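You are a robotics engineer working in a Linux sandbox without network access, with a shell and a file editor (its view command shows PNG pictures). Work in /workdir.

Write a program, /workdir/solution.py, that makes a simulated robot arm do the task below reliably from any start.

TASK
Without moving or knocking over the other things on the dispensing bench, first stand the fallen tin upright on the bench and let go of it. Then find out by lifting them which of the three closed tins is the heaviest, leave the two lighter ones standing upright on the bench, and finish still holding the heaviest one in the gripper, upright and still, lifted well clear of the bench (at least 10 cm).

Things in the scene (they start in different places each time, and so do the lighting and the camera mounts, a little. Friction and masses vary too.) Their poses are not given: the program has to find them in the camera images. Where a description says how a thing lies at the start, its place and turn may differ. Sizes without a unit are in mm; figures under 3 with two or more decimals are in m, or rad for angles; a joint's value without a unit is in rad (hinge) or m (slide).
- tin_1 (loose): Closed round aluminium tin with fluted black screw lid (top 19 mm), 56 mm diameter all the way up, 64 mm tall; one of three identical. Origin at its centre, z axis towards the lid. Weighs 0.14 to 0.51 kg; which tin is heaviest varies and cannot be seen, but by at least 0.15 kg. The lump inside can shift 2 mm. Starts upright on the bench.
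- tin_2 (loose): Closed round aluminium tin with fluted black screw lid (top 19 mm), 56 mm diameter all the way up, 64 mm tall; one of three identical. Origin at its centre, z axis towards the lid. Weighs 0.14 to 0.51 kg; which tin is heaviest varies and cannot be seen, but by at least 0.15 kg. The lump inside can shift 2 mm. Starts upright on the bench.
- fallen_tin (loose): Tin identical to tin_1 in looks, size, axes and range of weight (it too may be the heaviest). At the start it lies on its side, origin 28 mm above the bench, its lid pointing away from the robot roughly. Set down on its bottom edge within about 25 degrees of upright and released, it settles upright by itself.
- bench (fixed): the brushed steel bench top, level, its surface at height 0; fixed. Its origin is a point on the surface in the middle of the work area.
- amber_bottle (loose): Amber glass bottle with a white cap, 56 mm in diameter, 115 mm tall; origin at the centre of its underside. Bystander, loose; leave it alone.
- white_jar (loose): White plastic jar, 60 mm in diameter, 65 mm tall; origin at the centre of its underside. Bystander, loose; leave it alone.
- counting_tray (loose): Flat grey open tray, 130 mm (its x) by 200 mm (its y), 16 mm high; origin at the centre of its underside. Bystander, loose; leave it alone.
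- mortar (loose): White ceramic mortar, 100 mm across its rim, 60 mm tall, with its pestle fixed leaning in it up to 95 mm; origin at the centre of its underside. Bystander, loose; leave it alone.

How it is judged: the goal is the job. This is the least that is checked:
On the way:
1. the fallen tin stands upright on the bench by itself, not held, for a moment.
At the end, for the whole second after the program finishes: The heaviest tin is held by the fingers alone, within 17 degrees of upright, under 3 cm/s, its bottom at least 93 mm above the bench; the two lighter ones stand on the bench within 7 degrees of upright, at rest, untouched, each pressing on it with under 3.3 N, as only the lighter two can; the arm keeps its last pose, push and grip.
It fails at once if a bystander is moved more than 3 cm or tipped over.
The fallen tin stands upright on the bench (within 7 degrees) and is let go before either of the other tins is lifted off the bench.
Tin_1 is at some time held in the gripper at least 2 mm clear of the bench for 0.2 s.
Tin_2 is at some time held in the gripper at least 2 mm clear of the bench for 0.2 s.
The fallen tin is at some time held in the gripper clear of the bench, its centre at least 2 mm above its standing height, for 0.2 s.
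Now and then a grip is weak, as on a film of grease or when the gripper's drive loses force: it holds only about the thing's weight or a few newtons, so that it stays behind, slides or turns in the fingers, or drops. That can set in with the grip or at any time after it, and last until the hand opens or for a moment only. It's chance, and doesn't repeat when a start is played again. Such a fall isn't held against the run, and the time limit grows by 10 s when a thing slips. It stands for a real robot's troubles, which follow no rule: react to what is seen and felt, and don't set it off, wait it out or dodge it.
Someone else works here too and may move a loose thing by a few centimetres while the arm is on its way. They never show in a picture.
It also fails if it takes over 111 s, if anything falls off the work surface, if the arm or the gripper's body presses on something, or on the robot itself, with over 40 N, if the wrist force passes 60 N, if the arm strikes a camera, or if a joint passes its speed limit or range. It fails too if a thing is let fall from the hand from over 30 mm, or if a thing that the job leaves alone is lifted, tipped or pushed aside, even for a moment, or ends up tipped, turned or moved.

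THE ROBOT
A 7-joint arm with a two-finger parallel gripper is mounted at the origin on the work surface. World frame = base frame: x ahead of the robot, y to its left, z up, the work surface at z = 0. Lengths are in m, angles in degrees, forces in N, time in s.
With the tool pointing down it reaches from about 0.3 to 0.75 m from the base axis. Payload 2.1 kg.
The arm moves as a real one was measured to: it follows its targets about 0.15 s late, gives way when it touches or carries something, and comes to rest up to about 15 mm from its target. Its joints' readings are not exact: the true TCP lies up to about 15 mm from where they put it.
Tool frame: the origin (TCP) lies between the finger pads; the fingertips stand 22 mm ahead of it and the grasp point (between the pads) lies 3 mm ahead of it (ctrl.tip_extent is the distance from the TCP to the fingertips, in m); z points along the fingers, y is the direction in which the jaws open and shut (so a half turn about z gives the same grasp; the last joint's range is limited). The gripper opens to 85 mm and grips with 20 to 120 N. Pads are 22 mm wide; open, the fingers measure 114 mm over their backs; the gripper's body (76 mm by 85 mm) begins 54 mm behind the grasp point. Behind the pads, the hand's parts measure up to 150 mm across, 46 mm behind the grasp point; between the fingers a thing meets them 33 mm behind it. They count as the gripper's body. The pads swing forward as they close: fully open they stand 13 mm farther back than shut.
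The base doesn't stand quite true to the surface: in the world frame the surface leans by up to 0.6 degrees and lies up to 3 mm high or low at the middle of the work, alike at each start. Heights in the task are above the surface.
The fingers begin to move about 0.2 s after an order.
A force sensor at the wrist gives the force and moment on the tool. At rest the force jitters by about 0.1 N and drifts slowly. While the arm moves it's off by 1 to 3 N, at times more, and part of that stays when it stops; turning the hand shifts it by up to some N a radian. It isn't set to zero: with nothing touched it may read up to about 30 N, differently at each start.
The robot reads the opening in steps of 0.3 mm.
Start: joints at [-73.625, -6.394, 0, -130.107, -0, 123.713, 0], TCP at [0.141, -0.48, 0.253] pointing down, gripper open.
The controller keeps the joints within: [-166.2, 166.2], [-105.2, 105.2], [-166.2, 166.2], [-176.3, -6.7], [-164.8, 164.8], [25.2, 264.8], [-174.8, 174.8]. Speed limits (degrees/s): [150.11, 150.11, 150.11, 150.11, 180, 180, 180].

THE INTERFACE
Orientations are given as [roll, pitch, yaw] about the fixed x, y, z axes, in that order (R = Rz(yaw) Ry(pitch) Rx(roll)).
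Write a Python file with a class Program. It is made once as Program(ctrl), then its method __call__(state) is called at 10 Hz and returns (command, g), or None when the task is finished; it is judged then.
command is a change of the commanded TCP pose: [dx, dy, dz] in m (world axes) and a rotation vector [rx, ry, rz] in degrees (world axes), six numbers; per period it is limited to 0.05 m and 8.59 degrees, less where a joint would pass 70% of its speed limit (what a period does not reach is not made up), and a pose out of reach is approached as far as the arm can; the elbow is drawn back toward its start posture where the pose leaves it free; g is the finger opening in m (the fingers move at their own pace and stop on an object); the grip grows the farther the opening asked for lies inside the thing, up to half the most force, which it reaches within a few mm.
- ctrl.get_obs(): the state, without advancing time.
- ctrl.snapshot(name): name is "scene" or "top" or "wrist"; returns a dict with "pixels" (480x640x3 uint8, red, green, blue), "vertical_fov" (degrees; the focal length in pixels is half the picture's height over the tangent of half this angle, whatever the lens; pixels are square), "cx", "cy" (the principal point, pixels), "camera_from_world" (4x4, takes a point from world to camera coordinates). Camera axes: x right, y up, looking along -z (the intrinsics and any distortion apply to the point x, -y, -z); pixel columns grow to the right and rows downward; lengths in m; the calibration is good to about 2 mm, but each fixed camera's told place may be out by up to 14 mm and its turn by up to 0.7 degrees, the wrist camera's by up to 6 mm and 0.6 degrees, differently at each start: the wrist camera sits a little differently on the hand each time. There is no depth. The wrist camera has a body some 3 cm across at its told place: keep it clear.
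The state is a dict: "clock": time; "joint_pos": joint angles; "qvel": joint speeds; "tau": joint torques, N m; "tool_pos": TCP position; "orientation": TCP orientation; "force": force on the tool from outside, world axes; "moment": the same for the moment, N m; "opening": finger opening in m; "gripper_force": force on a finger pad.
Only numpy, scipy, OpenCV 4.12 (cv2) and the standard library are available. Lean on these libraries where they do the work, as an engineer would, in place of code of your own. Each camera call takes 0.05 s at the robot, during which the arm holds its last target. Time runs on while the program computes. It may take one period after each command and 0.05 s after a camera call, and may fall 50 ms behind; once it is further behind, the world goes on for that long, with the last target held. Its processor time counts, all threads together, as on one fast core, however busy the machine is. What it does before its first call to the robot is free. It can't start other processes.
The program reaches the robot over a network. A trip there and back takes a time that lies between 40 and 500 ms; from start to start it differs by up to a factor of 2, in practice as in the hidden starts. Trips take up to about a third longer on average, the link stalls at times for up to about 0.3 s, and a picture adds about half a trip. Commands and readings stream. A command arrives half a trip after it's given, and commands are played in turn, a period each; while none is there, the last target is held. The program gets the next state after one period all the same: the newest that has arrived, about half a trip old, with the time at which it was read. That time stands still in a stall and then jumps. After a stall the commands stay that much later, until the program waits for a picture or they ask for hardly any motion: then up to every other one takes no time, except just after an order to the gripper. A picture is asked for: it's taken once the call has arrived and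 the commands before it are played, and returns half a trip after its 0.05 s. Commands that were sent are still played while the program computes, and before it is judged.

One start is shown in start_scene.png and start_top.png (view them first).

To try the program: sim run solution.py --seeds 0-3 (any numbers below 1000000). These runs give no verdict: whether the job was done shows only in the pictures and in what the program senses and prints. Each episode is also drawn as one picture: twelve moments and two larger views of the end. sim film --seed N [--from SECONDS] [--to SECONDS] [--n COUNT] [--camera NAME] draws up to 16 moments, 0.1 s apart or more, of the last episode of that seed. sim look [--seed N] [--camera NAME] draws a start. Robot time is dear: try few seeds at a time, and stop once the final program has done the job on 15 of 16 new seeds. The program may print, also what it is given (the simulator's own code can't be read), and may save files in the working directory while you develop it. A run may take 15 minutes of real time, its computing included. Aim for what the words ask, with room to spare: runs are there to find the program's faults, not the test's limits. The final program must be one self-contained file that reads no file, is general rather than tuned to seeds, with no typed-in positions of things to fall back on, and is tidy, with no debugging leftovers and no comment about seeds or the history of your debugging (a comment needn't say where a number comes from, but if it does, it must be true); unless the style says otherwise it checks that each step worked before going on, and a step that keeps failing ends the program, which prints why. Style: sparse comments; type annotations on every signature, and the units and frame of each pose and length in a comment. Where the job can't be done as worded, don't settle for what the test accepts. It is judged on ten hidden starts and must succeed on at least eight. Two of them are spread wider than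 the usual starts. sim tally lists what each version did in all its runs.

View /workdir/start_scene.png

View /workdir/start_top.png

```bash
cd /workdir; ls -la; sim --help; sim run --help; sim look --help; sim film --help; nproc; python3 -V
```

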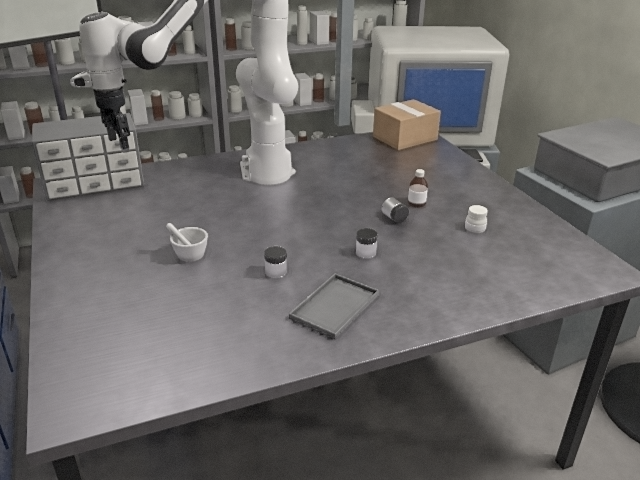

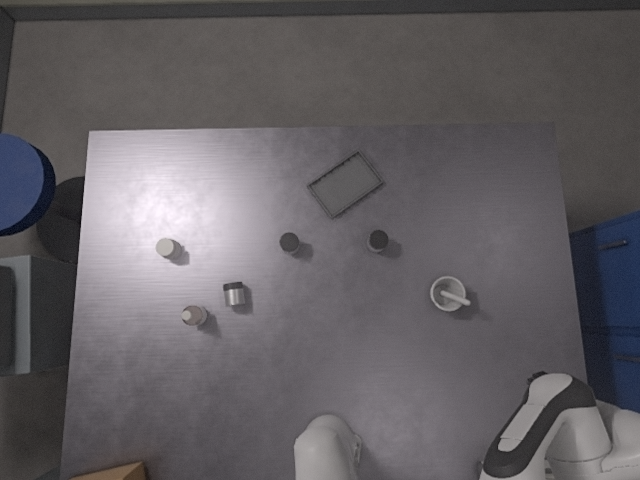

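```text
total 752
drwxr-xr-x  3 agent agent   4096 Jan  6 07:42 .
drwxr-xr-x 23 root  root    4096 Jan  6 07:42 ..
drwxr-xr-x  2 agent agent   4096 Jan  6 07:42 pics
-rw-r--r--  1 agent agent 394339 Jan  1  1970 start_scene.png
-rw-r--r--  1 agent agent 357555 Jan  1  1970 start_top.png
usage: sim [-h] {run,look,film,tally} ...

positional arguments:
  {run,look,film,tally}

options:
  -h, --help            show this help message and exit
usage: sim run [-h] [--seeds SEEDS] [--film] program

positional arguments:
  program

options:
  -h, --help     show this help message and exit
  --seeds SEEDS
  --film
usage: sim look [-h] [--seed SEED] [--camera CAMERA]

options:
  -h, --help       show this help message and exit
  --seed SEED
  --camera CAMERA
usage: sim film [-h] [--seed SEED] [--from START] [--to STOP] [--n N]
                [--camera CAMERA]

options:
  -h, --help       show this help message and exit
  --seed SEED
  --from START
  --to STOP
  --n N
  --camera CAMERA
4
Python 3.13.15
```

```bash
cd /workdir; for s in 1 2 3 4 5 6; do sim look --seed $s --camera top; done; sim look --seed 1 --camera wrist; sim look --seed 1; ls -la pics; sim tally; python3 -c "import cv2,scipy,numpy;print(cv2.__version__,scipy.__version__,numpy.__version__)"; pip list 2>/dev/null
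```

```text
picture: /workdir/pics/look_1.png
picture: /workdir/pics/look_2.png
picture: /workdir/pics/look_3.png
picture: /workdir/pics/look_4.png
picture: /workdir/pics/look_5.png
picture: /workdir/pics/look_6.png
picture: /workdir/pics/look_7.png
picture: /workdir/pics/look_8.png
total 2888
drwxr-xr-x 2 agent agent   4096 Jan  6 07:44 .
drwxr-xr-x 3 agent agent   4096 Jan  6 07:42 ..
-rw-r--r-- 1 agent agent 355320 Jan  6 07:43 look_1.png
-rw-r--r-- 1 agent agent 365177 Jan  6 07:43 look_2.png
-rw-r--r-- 1 agent agent 366740 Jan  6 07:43 look_3.png
-rw-r--r-- 1 agent agent 360262 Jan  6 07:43 look_4.png
-rw-r--r-- 1 agent agent 359402 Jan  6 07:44 look_5.png
-rw-r--r-- 1 agent agent 355705 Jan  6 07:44 look_6.png
-rw-r--r-- 1 agent agent 361780 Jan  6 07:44 look_7.png
-rw-r--r-- 1 agent agent 410041 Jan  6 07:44 look_8.png
no runs yet
4.12.0 1.16.1 2.3.5
```

```bash
cd /workdir; python3 -c "
import cv2,numpy as np
im=[cv2.imread(f'pics/look_{i}.png') for i in range(1,9)]
cv2.imwrite('m.png',np.vstack([np.hstack(im[0:3]),np.hstack(im[3:6])]))"
```

View /workdir/m.png

View /workdir/pics/look_7.png

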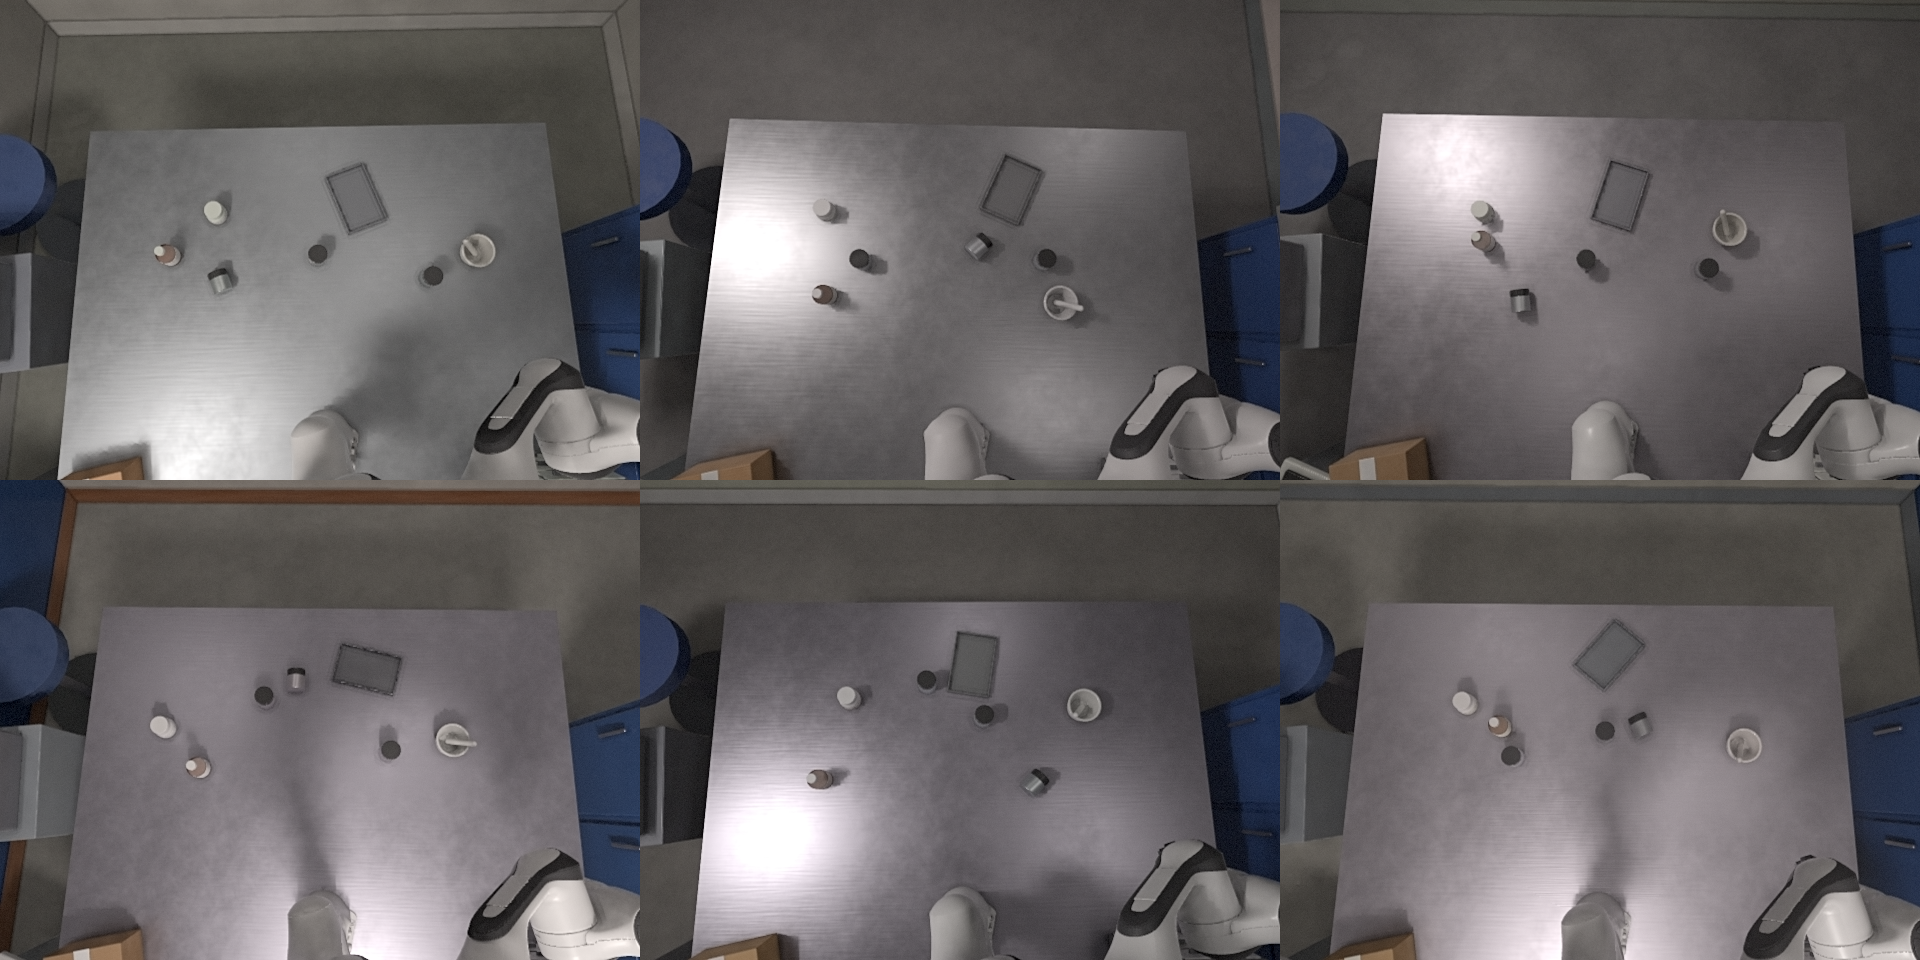

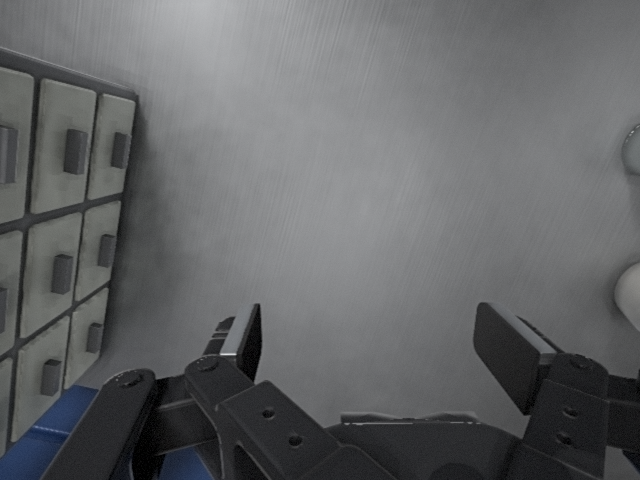

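```bash
cd /workdir; mkdir -p d; cat > probe.py <<'E'
import numpy as np, pickle, time, os, glob
from scipy.spatial.transform import Rotation as Ro
class Program:
    def __init__(s,ctrl):
        s.c=ctrl; s.g=s.run(); s.log=[]; s.pics=[]
        print([a for a in dir(ctrl) if not a.startswith('_')], ctrl.tip_extent)
    def __call__(s,st):
        s.st=st; s.log.append(dict(st))
        try: return next(s.g)
        except StopIteration:
            n=len(glob.glob('d/probe*.pkl'))
            pickle.dump((s.log,s.pics),open(f'd/probe{n}.pkl','wb')); return None
    def snap(s,n):
        t=s.c.get_obs()['clock']
        p=s.c.snapshot(n); o=s.c.get_obs(); s.pics.append((n,p,o)); print(n,t,o['clock'])
    def move(s,p,R,T,g=0.085):
        n=int(T*10); dp=np.array(p)-s.p; dr=(R*s.R.inv()).as_rotvec(degrees=True)
        u=np.linspace(0,1,n+1); u=u**3*(10-15*u+6*u*u)
        for d in np.diff(u): yield np.r_[dp*d,dr*d],g
        s.p=np.array(p); s.R=R
        for i in range(12): yield np.zeros(6),g
        print('err',np.round((s.st['tool_pos']-s.p)*1000,1),np.round((Ro.from_euler('xyz',s.st['orientation'],degrees=True)*R.inv()).as_rotvec(degrees=True),2),np.round(s.st['force'],2),np.round(s.st['joint_pos']))
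    def run(s):
        print(s.st)
        s.p=np.array(s.st['tool_pos']); s.R=Ro.from_euler('xyz',s.st['orientation'],degrees=True)
        for n in ('top','scene','wrist'):
            s.snap(n); print({k:v for k,v in s.pics[-1][1].items() if k!='pixels'})
        R0=s.R
        Z=lambda a:Ro.from_euler('z',a,degrees=True)
        yield from s.move([0.4,-0.2,0.28],Z(45)*R0,2.5); s.snap('wrist')
        yield from s.move([0.45,0.0,0.28],Z(73.6)*R0,2); s.snap('wrist')
        yield from s.move([0.45,0.2,0.28],Z(73.6)*R0,2); s.snap('wrist')
        yield from s.move([0.45,0.2,0.18],Z(73.6)*R0,1); s.snap('wrist')
        yield from s.move([0.45,0.2,0.18],Z(73.6)*R0,.2,0.056); s.snap('wrist')
        yield from s.move([0.45,0.2,0.18],Z(73.6)*R0,.2,0.0); s.snap('wrist')
        yield from s.move([0.45,0.2,0.18],Z(-16.4)*R0,2); s.snap('wrist')
        yield from s.move([0.45,0.0,0.18],Z(163.6)*R0,3); s.snap('wrist'); s.snap('scene'); s.snap('top')
E
time sim run probe.py --seeds 1
```

```text
seed 1: ran (27.6 s)
  peaks (forces smoothed over 0.04 s; joint_speed as a share of its limit): {'wrist_N': 1.12, 'joint_speed': 0.55}
  printed:
    ['PlanningError', 'get_obs', 'snapshot', 'tip_extent'] 0.022
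    {'clock': 0.0, 'joint_pos': array([-7.36250438e+01, -6.06923363e+00,  3.51750467e-05, -1.30065742e+02,
            4.88276668e-05,  1.23722012e+02, -7.53424500e-05]), 'qvel': array([-0.04270543,  0.00727571,  0.06562787,  0.03575477,  0.02669081,
            0.0173437 ,  0.02850955]), 'tau': array([ 1.08935285e-02, -2.80177283e+01, -1.64781559e-02,  2.36686156e+01,
            7.08833384e-01,  2.59600663e+00, -4.44387579e-02]), 'tool_pos': array([ 0.14092784, -0.47960402,  0.25082062]), 'orientation': array([-179.99996288,    0.27449555,  -73.62496058]), 'force': array([ 0.69206155, -4.68290967, -2.08908598]), 'moment': array([ 0.01273666, -0.01209179,  0.01447959]), 'gripper_force': 0.0, 'opening': 0.085428}
    top 0.0 0.1917
    {'vertical_fov': 62.685436110332425, 'cx': 317.7532826971449, 'cy': 248.14012340218025, 'camera_from_world': array([[-0.01960432, -0.99973511, -0.01205733,  0.03869571],
           [ 0.98328715, -0.02146223,  0.180792  , -0.5214755 ],
           [-0.18100289, -0.00831151,  0.98344744, -1.11902094],
           [ 0.        ,  0.        ,  0.        ,  1.        ]])}
    scene 0.1917 0.4833
    {'vertical_fov': 43.341695216894266, 'cx': 325.61670280739656, 'cy': 234.734481058803, 'camera_from_world': array([[ 0.41670784,  0.90894583,  0.01311742, -0.24242404],
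           [-0.46660518,  0.20148746,  0.86120985,  0.20514998],
           [ 0.7801501 , -0.36499355,  0.50808023, -2.06400589],
           [ 0.        ,  0.        ,  0.        ,  1.        ]])}
    wrist 0.4833 0.7667
    {'vertical_fov': 67.8949801362451, 'cx': 315.0200979106289, 'cy': 239.47201629859958, 'camera_from_world': array([[ 0.95966501,  0.2811442 ,  0.00100215,  0.0242562 ],
           [-0.27081573,  0.92535515, -0.26528607,  0.51523165],
           [-0.07551098,  0.25431436,  0.96416923, -0.24468549],
           [ 0.        ,  0.        ,  0.        ,  1.        ]])}
    err [ 2.4 -0.4 -1.3] [-0.5  -1.6  -0.52] [ 1.04 -3.73 -2.18] [ -38.  -18.   11. -138.    4.  122.   -1.]
    wrist 4.475 4.775
    err [-0.7  1.  -0.7] [ 0.29 -0.9  -0.7 ] [ 1.47 -3.23 -1.91] [ -11.  -17.   10. -137.    4.  121.   -2.]
    wrist 7.9667 8.2667
    err [-1.1  0.7 -0.6] [ 0.86 -0.67  1.06] [ 1.36 -3.02 -2.11] [  12.  -10.   11. -130.    3.  121.   21.]
    wrist 11.4583 11.775
    err [-1.6  0.7 -1. ] [0.32 1.12 0.99] [ 1.4  -3.09 -1.89] [  18.   -1.    6. -136.    1.  133.   22.]
    wrist 13.975 14.2583
    err [-1.6  0.7 -0.9] [0.3  1.11 0.99] [ 1.18 -2.93 -1.99] [  20.   -1.    4. -136.    1.  133.   22.]
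    wrist 15.6583 15.95
    err [-1.6  0.7 -0.9] [0.29 1.1  0.99] [ 1.03 -2.95 -2.13] [  21.   -1.    3. -136.    1.  133.   22.]
    wrist 17.35 17.65
    err [-1.2 -0.1 -0.9] [-0.25  1.26  1.06] [ 0.39 -4.98 -1.95] [  22.   -1.    2. -136.    1.  133.  112.]
    wrist 20.8417 21.15
    err [ 0.3  0.1 -1.6] [ -0.23   1.5  -19.36] [-0.01 -2.01 -2.04] [  11.   -7.  -11. -143.   -2.  134.  -69.]
    wrist 25.35 25.65
    scene 25.65 25.9417
    top 25.9417 26.225
seed 1 drawn, picture: /workdir/pics/film_1_1.png
1 run

real	0m43.151s
user	0m0.042s
sys	0m0.011s
```

```bash
cd /workdir; python3 -c "
import cv2,numpy as np,pickle
from scipy.spatial.transform import Rotation as Ro
np.set_printoptions(precision=4,suppress=True,linewidth=150)
log,pics=pickle.load(open('d/probe0.pkl','rb'))
im=[p['pixels'][...,::-1] for n,p,o in pics if n=='wrist']
cv2.imwrite('m.png',np.vstack([np.hstack(im[0:3]),np.hstack(im[3:6]),np.hstack(im[6:9])]))
for n,p,o in pics:
  if n=='wrist':
    T=np.eye(4);T[:3,:3]=Ro.from_euler('xyz',o['orientation'],degrees=True).as_matrix();T[:3,3]=o['tool_pos']
    print(np.linalg.inv(T)@np.linalg.inv(p['camera_from_world']), p.keys())
  else: print(np.linalg.inv(p['camera_from_world'])[:3,3])
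for l in log[::2]: print(round(l['clock'],2),l['tool_pos'],l['orientation'].round(1),l['force'].round(2),round(l['opening'],4),round(l['gripper_force'],1))
"
```

View /workdir/m.png

View /workdir/pics/film_1_1.png

```text
[0.311  0.0182 1.1952]
[ 1.807  -0.5743  0.8752]
[[ 0.0008 -0.9629 -0.2699 -0.0686]
 [-1.     -0.001   0.0008  0.025 ]
 [-0.001   0.2699 -0.9629 -0.1214]
 [ 0.      0.      0.      1.    ]] dict_keys(['pixels', 'vertical_fov', 'cx', 'cy', 'camera_from_world'])
[[ 0.0025 -0.9629 -0.27   -0.0687]
 [-1.     -0.0026 -0.0002  0.0248]
 [-0.0005  0.27   -0.9629 -0.1214]
 [ 0.      0.      0.      1.    ]] dict_keys(['pixels', 'vertical_fov', 'cx', 'cy', 'camera_from_world'])
[[ 0.0023 -0.9629 -0.27   -0.0687]
 [-1.     -0.0023 -0.      0.0248]
 [-0.0006  0.27   -0.9629 -0.1214]
 [ 0.      0.      0.      1.    ]] dict_keys(['pixels', 'vertical_fov', 'cx', 'cy', 'camera_from_world'])
[[ 0.0008 -0.9629 -0.27   -0.0686]
 [-1.     -0.001   0.0007  0.025 ]
 [-0.0009  0.27   -0.9629 -0.1214]
 [ 0.      0.      0.      1.    ]] dict_keys(['pixels', 'vertical_fov', 'cx', 'cy', 'camera_from_world'])
[[ 0.0008 -0.9629 -0.2699 -0.0686]
 [-1.     -0.0011  0.0008  0.025 ]
 [-0.001   0.2699 -0.9629 -0.1214]
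 [ 0.      0.      0.      1.    ]] dict_keys(['pixels', 'vertical_fov', 'cx', 'cy', 'camera_from_world'])
[[ 0.0008 -0.9629 -0.2699 -0.0686]
 [-1.     -0.0011  0.0008  0.025 ]
 [-0.001   0.2699 -0.9629 -0.1214]
 [ 0.      0.      0.      1.    ]] dict_keys(['pixels', 'vertical_fov', 'cx', 'cy', 'camera_from_world'])
[[ 0.0008 -0.9629 -0.2699 -0.0686]
 [-1.     -0.0011  0.0008  0.025 ]
 [-0.001   0.2699 -0.9629 -0.1214]
 [ 0.      0.      0.      1.    ]] dict_keys(['pixels', 'vertical_fov', 'cx', 'cy', 'camera_from_world'])
[[ 0.0008 -0.9629 -0.2699 -0.0686]
 [-1.     -0.001   0.0008  0.025 ]
 [-0.001   0.2699 -0.9629 -0.1214]
 [ 0.      0.      0.      1.    ]] dict_keys(['pixels', 'vertical_fov', 'cx', 'cy', 'camera_from_world'])
[[ 0.0012 -0.9627 -0.2707 -0.0686]
 [-1.     -0.0015  0.001   0.025 ]
 [-0.0013  0.2707 -0.9627 -0.1213]
 [ 0.      0.      0.      1.    ]] dict_keys(['pixels', 'vertical_fov', 'cx', 'cy', 'camera_from_world'])
[ 1.807  -0.5743  0.8752]
[0.311  0.0182 1.1952]
0.0 [ 0.1409 -0.4796  0.2508] [-180.     0.3  -73.6] [ 0.69 -4.68 -2.09] 0.0854 0.0
0.97 [ 0.1409 -0.4796  0.2508] [-180.     0.3  -73.6] [ 0.64 -4.7  -2.22] 0.0854 0.0
1.18 [ 0.1409 -0.4796  0.2508] [180.    0.3 -73.6] [ 0.57 -4.47 -2.08] 0.0851 0.0
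1.38 [ 0.1429 -0.479   0.2508] [180.    0.3 -73.4] [ 0.29 -4.51 -1.62] 0.0851 0.0
1.57 [ 0.1562 -0.4717  0.2495] [179.9   0.5 -71.7] [ 0.07 -4.47 -3.03] 0.0851 0.0
1.77 [ 0.1786 -0.4522  0.2508] [179.6   0.5 -68.4] [-0.35 -4.59 -2.34] 0.0851 0.0
1.98 [ 0.2084 -0.4224  0.2549] [179.4   0.2 -63.9] [ 0.32 -4.43 -1.75] 0.0851 0.0
2.17 [ 0.2459 -0.3825  0.2593] [179.3   0.  -58.1] [ 2.56 -2.93 -2.46] 0.0851 0.0
2.36 [ 0.2818 -0.3427  0.264 ] [179.3  -0.2 -52.1] [ 0.81 -4.06 -1.45] 0.0851 0.0
2.57 [ 0.321  -0.2983  0.2691] [179.2  -0.4 -45.2] [ 1.35 -3.46 -3.09] 0.0851 0.0
2.77 [ 0.3536 -0.2589  0.2713] [179.1  -0.7 -39.1] [ 0.9  -3.65 -0.92] 0.0851 0.0
2.98 [ 0.3762 -0.2306  0.2743] [179.   -1.  -34.5] [ 0.54 -3.35 -2.47] 0.0851 0.0
3.17 [ 0.3905 -0.2135  0.2784] [178.9  -1.5 -31.6] [ 1.52 -3.81 -1.92] 0.0851 0.0
3.38 [ 0.3989 -0.2043  0.2789] [179.1  -1.5 -30. ] [ 1.21 -3.52 -2.18] 0.0851 0.0
3.56 [ 0.4015 -0.2022  0.2783] [179.3  -1.4 -29.6] [ 1.43 -3.53 -2.29] 0.0851 0.0
3.77 [ 0.4016 -0.2022  0.2785] [179.7  -1.4 -29.6] [ 1.25 -3.49 -2.29] 0.0851 0.0
3.98 [ 0.4021 -0.2011  0.2787] [180.   -1.4 -29.5] [ 0.93 -3.57 -2.26] 0.0851 0.0
4.17 [ 0.4024 -0.2005  0.2788] [-179.8   -1.4  -29.4] [ 1.2  -3.66 -2.21] 0.0851 0.0
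4.38 [ 0.4024 -0.2005  0.2787] [-179.7   -1.4  -29.2] [ 1.17 -3.61 -2.09] 0.0851 0.0
4.88 [ 0.4023 -0.2003  0.2788] [-179.6   -1.3  -28.9] [ 1.16 -3.65 -2.01] 0.0851 0.0
5.08 [ 0.4024 -0.2003  0.2787] [-179.6   -1.3  -28.8] [ 1.06 -3.71 -2.08] 0.0851 0.0
5.28 [ 0.4031 -0.1987  0.2788] [-179.5   -1.3  -28.5] [ 1.29 -4.21 -2.13] 0.0851 0.0
5.47 [ 0.4065 -0.19    0.2786] [-179.5   -1.2  -27.3] [ 0.86 -4.19 -2.05] 0.0851 0.0
5.67 [ 0.4139 -0.1695  0.2781] [-179.5   -0.9  -24.6] [ 1.4  -3.9  -2.22] 0.0851 0.0
5.87 [ 0.4231 -0.1408  0.2775] [-179.7   -0.6  -20.7] [ 1.56 -3.98 -2.07] 0.0851 0.0
6.08 [ 0.4332 -0.1024  0.2779] [179.8  -0.5 -15.5] [ 1.79 -4.56 -0.91] 0.0851 0.0
6.28 [ 0.4403 -0.0655  0.2777] [179.4  -0.5 -10.6] [ 1.37 -3.02 -1.55] 0.0851 0.0
6.47 [ 0.4438 -0.0347  0.2773] [179.1  -0.4  -6.2] [ 1.74 -3.16 -3.02] 0.0851 0.0
6.67 [ 0.4464 -0.0149  0.279 ] [179.   -0.6  -3.1] [ 0.71 -3.38 -2.  ] 0.0851 0.0
6.87 [ 0.4482 -0.0044  0.2797] [179.   -0.7  -1.5] [ 1.65 -2.41 -2.16] 0.0851 0.0
7.07 [ 0.4491 -0.0012  0.2791] [179.2  -0.6  -1. ] [ 1.43 -3.14 -2.14] 0.0851 0.0
7.28 [ 0.4493 -0.0013  0.2791] [179.5  -0.6  -1. ] [ 1.19 -3.54 -2.19] 0.0851 0.0
7.47 [ 0.4493 -0.0004  0.2793] [179.8  -0.6  -0.9] [ 1.12 -3.29 -1.78] 0.0851 0.0
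7.67 [0.4494 0.0003 0.2793] [-180.    -0.6   -0.8] [ 1.24 -3.34 -2.04] 0.0851 0.0
7.87 [0.4494 0.0009 0.2793] [-179.8   -0.6   -0.8] [ 1.15 -3.11 -1.96] 0.0851 0.0
8.37 [0.4493 0.0011 0.2793] [-179.6   -0.6   -0.5] [ 1.1  -3.23 -1.78] 0.0851 0.0
8.55 [0.4493 0.0012 0.2793] [-179.6   -0.6   -0.5] [ 1.22 -3.08 -1.84] 0.0851 0.0
8.77 [0.4493 0.0027 0.2793] [-179.6   -0.6   -0.2] [ 1.46 -3.45 -2.02] 0.0851 0.0
8.96 [0.4491 0.011  0.2792] [-179.5   -0.6    0.7] [ 0.76 -3.47 -2.21] 0.0851 0.0
9.16 [0.4489 0.0303 0.2793] [-179.6   -0.6    1.1] [ 1.08 -3.56 -1.71] 0.0851 0.0
9.37 [0.4484 0.0622 0.2796] [-179.9   -0.6    1.4] [ 1.06 -4.07 -2.02] 0.0851 0.0
9.57 [0.4479 0.0967 0.2799] [179.7  -0.7   1.5] [ 1.29 -2.69 -1.45] 0.0851 0.0
9.76 [0.4475 0.1311 0.2802] [179.7  -0.8   1.6] [ 1.48 -3.12 -1.44] 0.0851 0.0
9.97 [0.4474 0.1641 0.2801] [179.8  -0.8   1.5] [ 0.68 -2.51 -2.83] 0.0851 0.0
10.16 [0.4481 0.1845 0.2797] [-179.8   -0.7    1.4] [ 0.91 -2.91 -1.49] 0.0851 0.0
10.36 [0.4486 0.197  0.2793] [-179.6   -0.6    1.2] [ 1.63 -2.85 -1.81] 0.0851 0.0
10.57 [0.449  0.2005 0.279 ] [-179.5   -0.5    1.1] [ 1.22 -2.74 -2.24] 0.0851 0.0
10.77 [0.4492 0.2001 0.2794] [-179.3   -0.5    1.1] [ 1.27 -3.14 -2.19] 0.0851 0.0
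10.95 [0.449  0.2006 0.2795] [-179.2   -0.4    1. ] [ 1.39 -2.84 -1.99] 0.0851 0.0
11.17 [0.4489 0.2007 0.2794] [-179.2   -0.4    1. ] [ 1.53 -3.12 -2.12] 0.0851 0.0
11.37 [0.4489 0.2007 0.2794] [-179.2   -0.4    1. ] [ 1.44 -3.03 -2.12] 0.0851 0.0
11.88 [0.4488 0.2008 0.2794] [-179.1   -0.4    1. ] [ 1.37 -3.13 -2.13] 0.0851 0.0
12.07 [0.4488 0.2008 0.2793] [-179.1   -0.4    1. ] [ 1.4  -3.12 -2.19] 0.0851 0.0
12.28 [0.4485 0.2006 0.2764] [-179.3   -0.1    1. ] [ 1.24 -2.7  -1.32] 0.0851 0.0
12.47 [0.4465 0.1995 0.2549] [-179.7    1.1    1. ] [ 0.68 -3.02 -1.19] 0.0851 0.0
12.68 [0.4459 0.1992 0.2151] [-179.8    1.5    1. ] [ 1.14 -2.65 -1.01] 0.0851 0.0
12.88 [0.4466 0.1998 0.1857] [-179.7    1.6    1. ] [ 1.57 -3.12 -3.19] 0.0851 0.0
13.07 [0.448  0.2005 0.1789] [-179.7    1.5    1. ] [ 1.06 -2.79 -1.56] 0.0851 0.0
13.28 [0.4483 0.2008 0.179 ] [-179.7    1.4    1. ] [ 1.09 -3.02 -1.93] 0.0851 0.0
13.47 [0.4484 0.2008 0.179 ] [-179.7    1.4    1. ] [ 1.05 -3.03 -1.85] 0.0851 0.0
13.66 [0.4484 0.2007 0.179 ] [-179.7    1.4    1. ] [ 1.17 -2.96 -1.85] 0.0851 0.0
13.87 [0.4484 0.2007 0.179 ] [-179.7    1.4    1. ] [ 1.33 -2.84 -1.96] 0.0851 0.0
14.36 [0.4484 0.2007 0.1791] [-179.7    1.4    1. ] [ 1.08 -2.96 -1.86] 0.0851 0.0
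14.56 [0.4484 0.2007 0.1791] [-179.7    1.4    1. ] [ 1.15 -2.86 -1.97] 0.0851 0.0
14.76 [0.4484 0.2007 0.1791] [-179.7    1.4    1. ] [ 1.19 -2.78 -2.04] 0.0671 0.0
14.95 [0.4484 0.2007 0.1791] [-179.7    1.4    1. ] [ 1.19 -2.94 -1.89] 0.0559 0.0
15.16 [0.4484 0.2007 0.1791] [-179.7    1.4    1. ] [ 1.17 -2.88 -1.9 ] 0.0559 0.0
15.36 [0.4484 0.2007 0.1791] [-179.7    1.4    1. ] [ 1.14 -2.93 -2.  ] 0.0559 0.0
15.53 [0.4484 0.2007 0.1791] [-179.7    1.4    1. ] [ 1.14 -2.92 -2.01] 0.0559 0.0
16.05 [0.4484 0.2007 0.1791] [-179.7    1.4    1. ] [ 1.12 -2.91 -2.02] 0.0559 0.0
16.26 [0.4484 0.2007 0.1791] [-179.7    1.4    1. ] [ 1.09 -3.01 -1.94] 0.0559 0.0
16.46 [0.4484 0.2007 0.1791] [-179.7    1.4    1. ] [ 1.02 -3.06 -2.13] 0.0353 0.0
16.66 [0.4484 0.2007 0.1791] [-179.7    1.4    1. ] [ 1.08 -2.88 -2.11] 0.0051 0.0
16.85 [0.4484 0.2007 0.1791] [-179.7    1.4    1. ] [ 0.96 -2.96 -1.96] 0.0 0.0
17.06 [0.4484 0.2007 0.1791] [-179.7    1.4    1. ] [ 0.98 -3.09 -1.83] 0.0 0.0
17.26 [0.4484 0.2007 0.1791] [-179.7    1.4    1. ] [ 0.94 -3.08 -2.01] 0.0 0.0
17.75 [0.4484 0.2007 0.1791] [-179.7    1.4    1. ] [ 1.18 -3.08 -1.87] 0.0 0.0
17.95 [0.4484 0.2007 0.1791] [-179.7    1.4    1. ] [ 1.   -2.87 -1.96] 0.0 0.0
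18.15 [0.4485 0.2006 0.1791] [-179.7    1.4    0.3] [ 1.27 -2.98 -1.99] 0.0183 0.0
18.33 [0.4484 0.2007 0.1791] [-179.8    1.4   -2.8] [ 1.81 -2.96 -1.99] 0.0458 0.0
18.54 [0.4485 0.2006 0.1791] [179.9   1.4 -10.9] [ 0.6  -3.47 -1.37] 0.0756 0.0
18.75 [0.4485 0.2005 0.1791] [179.6   1.3 -24. ] [ 1.09 -3.7  -1.02] 0.0851 0.0
18.95 [0.4486 0.2003 0.1791] [179.2   1.  -39.6] [ 1.56 -3.83 -2.38] 0.0851 0.0
19.15 [0.4487 0.2002 0.1791] [179.    0.7 -55.9] [ 0.87 -5.27 -3.21] 0.0851 0.0
19.34 [0.4487 0.2001 0.1791] [178.8   0.4 -69.8] [ 0.55 -4.48 -2.37] 0.0851 0.0
19.55 [0.4487 0.2001 0.1791] [178.8   0.2 -80.9] [ 0.64 -4.79 -2.32] 0.0851 0.0
19.75 [0.4487 0.2001 0.1791] [178.7   0.1 -86.7] [ 0.34 -5.28 -2.03] 0.0851 0.0
19.95 [0.4487 0.2001 0.1791] [178.7   0.  -88.6] [ 0.48 -4.75 -2.05] 0.0851 0.0
20.15 [0.4487 0.2001 0.1791] [178.7   0.  -88.9] [ 0.31 -4.84 -2.16] 0.0851 0.0
20.35 [0.4487 0.2001 0.1791] [178.7   0.  -88.9] [ 0.49 -4.87 -2.17] 0.0851 0.0
20.55 [0.4487 0.2    0.1791] [178.7   0.  -88.9] [ 0.42 -4.87 -2.16] 0.0851 0.0
20.75 [0.4488 0.1999 0.1791] [178.7   0.  -89. ] [ 0.43 -5.02 -2.06] 0.0851 0.0
21.25 [0.4488 0.2    0.1791] [178.7   0.  -89. ] [ 0.59 -4.96 -2.04] 0.0851 0.0
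21.45 [0.4488 0.1999 0.1791] [178.7   0.  -89. ] [ 0.38 -4.94 -1.99] 0.0851 0.0
21.65 [0.4488 0.1998 0.1791] [178.7   0.  -89. ] [ 0.43 -4.76 -1.97] 0.0851 0.0
21.85 [0.4497 0.1977 0.179 ] [178.8  -0.1 -87.9] [ 0.56 -4.73 -1.48] 0.0851 0.0
22.05 [0.4509 0.1907 0.1776] [178.6  -0.1 -82.3] [ 1.11 -4.93 -1.9 ] 0.0851 0.0
22.25 [0.4517 0.1786 0.1765] [178.4   0.2 -72.1] [ 2.05 -4.1  -2.05] 0.0851 0.0
22.43 [0.4517 0.1631 0.1769] [178.4   0.7 -58.9] [ 1.83 -4.28 -1.75] 0.0851 0.0
22.65 [0.4517 0.1392 0.1774] [178.7   1.2 -40.9] [ 0.72 -4.96 -0.92] 0.0851 0.0
22.84 [0.4519 0.1159 0.1775] [179.2   1.5 -24.6] [ 1.32 -2.56 -1.61] 0.0851 0.0
23.04 [0.4519 0.0907 0.1777] [179.8   1.7  -7.4] [ 1.63 -3.21 -2.86] 0.0851 0.0
23.24 [0.4517 0.0663 0.178 ] [-179.6    1.6    9.8] [ 1.18 -2.9  -1.57] 0.0851 0.0
23.45 [0.4514 0.0437 0.1781] [-179.1    1.4   27.7] [ 0.27 -2.14 -1.69] 0.0851 0.0
23.65 [0.451  0.0261 0.1782] [-178.7    1.    43.8] [-0.86 -2.24 -2.01] 0.0851 0.0
23.84 [0.4508 0.0139 0.1782] [-178.5    0.7   56. ] [ 0.01 -2.58 -2.02] 0.0851 0.0
24.05 [0.4507 0.006  0.1781] [-178.4    0.5   64.7] [-0.02 -1.72 -2.05] 0.0851 0.0
24.25 [0.4506 0.0021 0.178 ] [-178.4    0.3   68.8] [ 0.17 -2.22 -1.46] 0.0851 0.0
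24.45 [0.4505 0.001  0.178 ] [-178.4    0.3   70.1] [-0.13 -2.02 -1.89] 0.0851 0.0
24.65 [0.4504 0.0013 0.1781] [-178.4    0.4   70.4] [ 0.   -1.66 -2.19] 0.0851 0.0
24.85 [0.4504 0.0008 0.1782] [-178.5    0.5   70.5] [ 0.13 -2.09 -1.87] 0.0851 0.0
25.05 [0.4503 0.0005 0.1783] [-178.5    0.6   70.6] [-0.05 -2.   -2.06] 0.0851 0.0
25.25 [0.4503 0.0002 0.1783] [-178.5    0.7   70.6] [ 0.09 -1.87 -1.9 ] 0.0851 0.0
```

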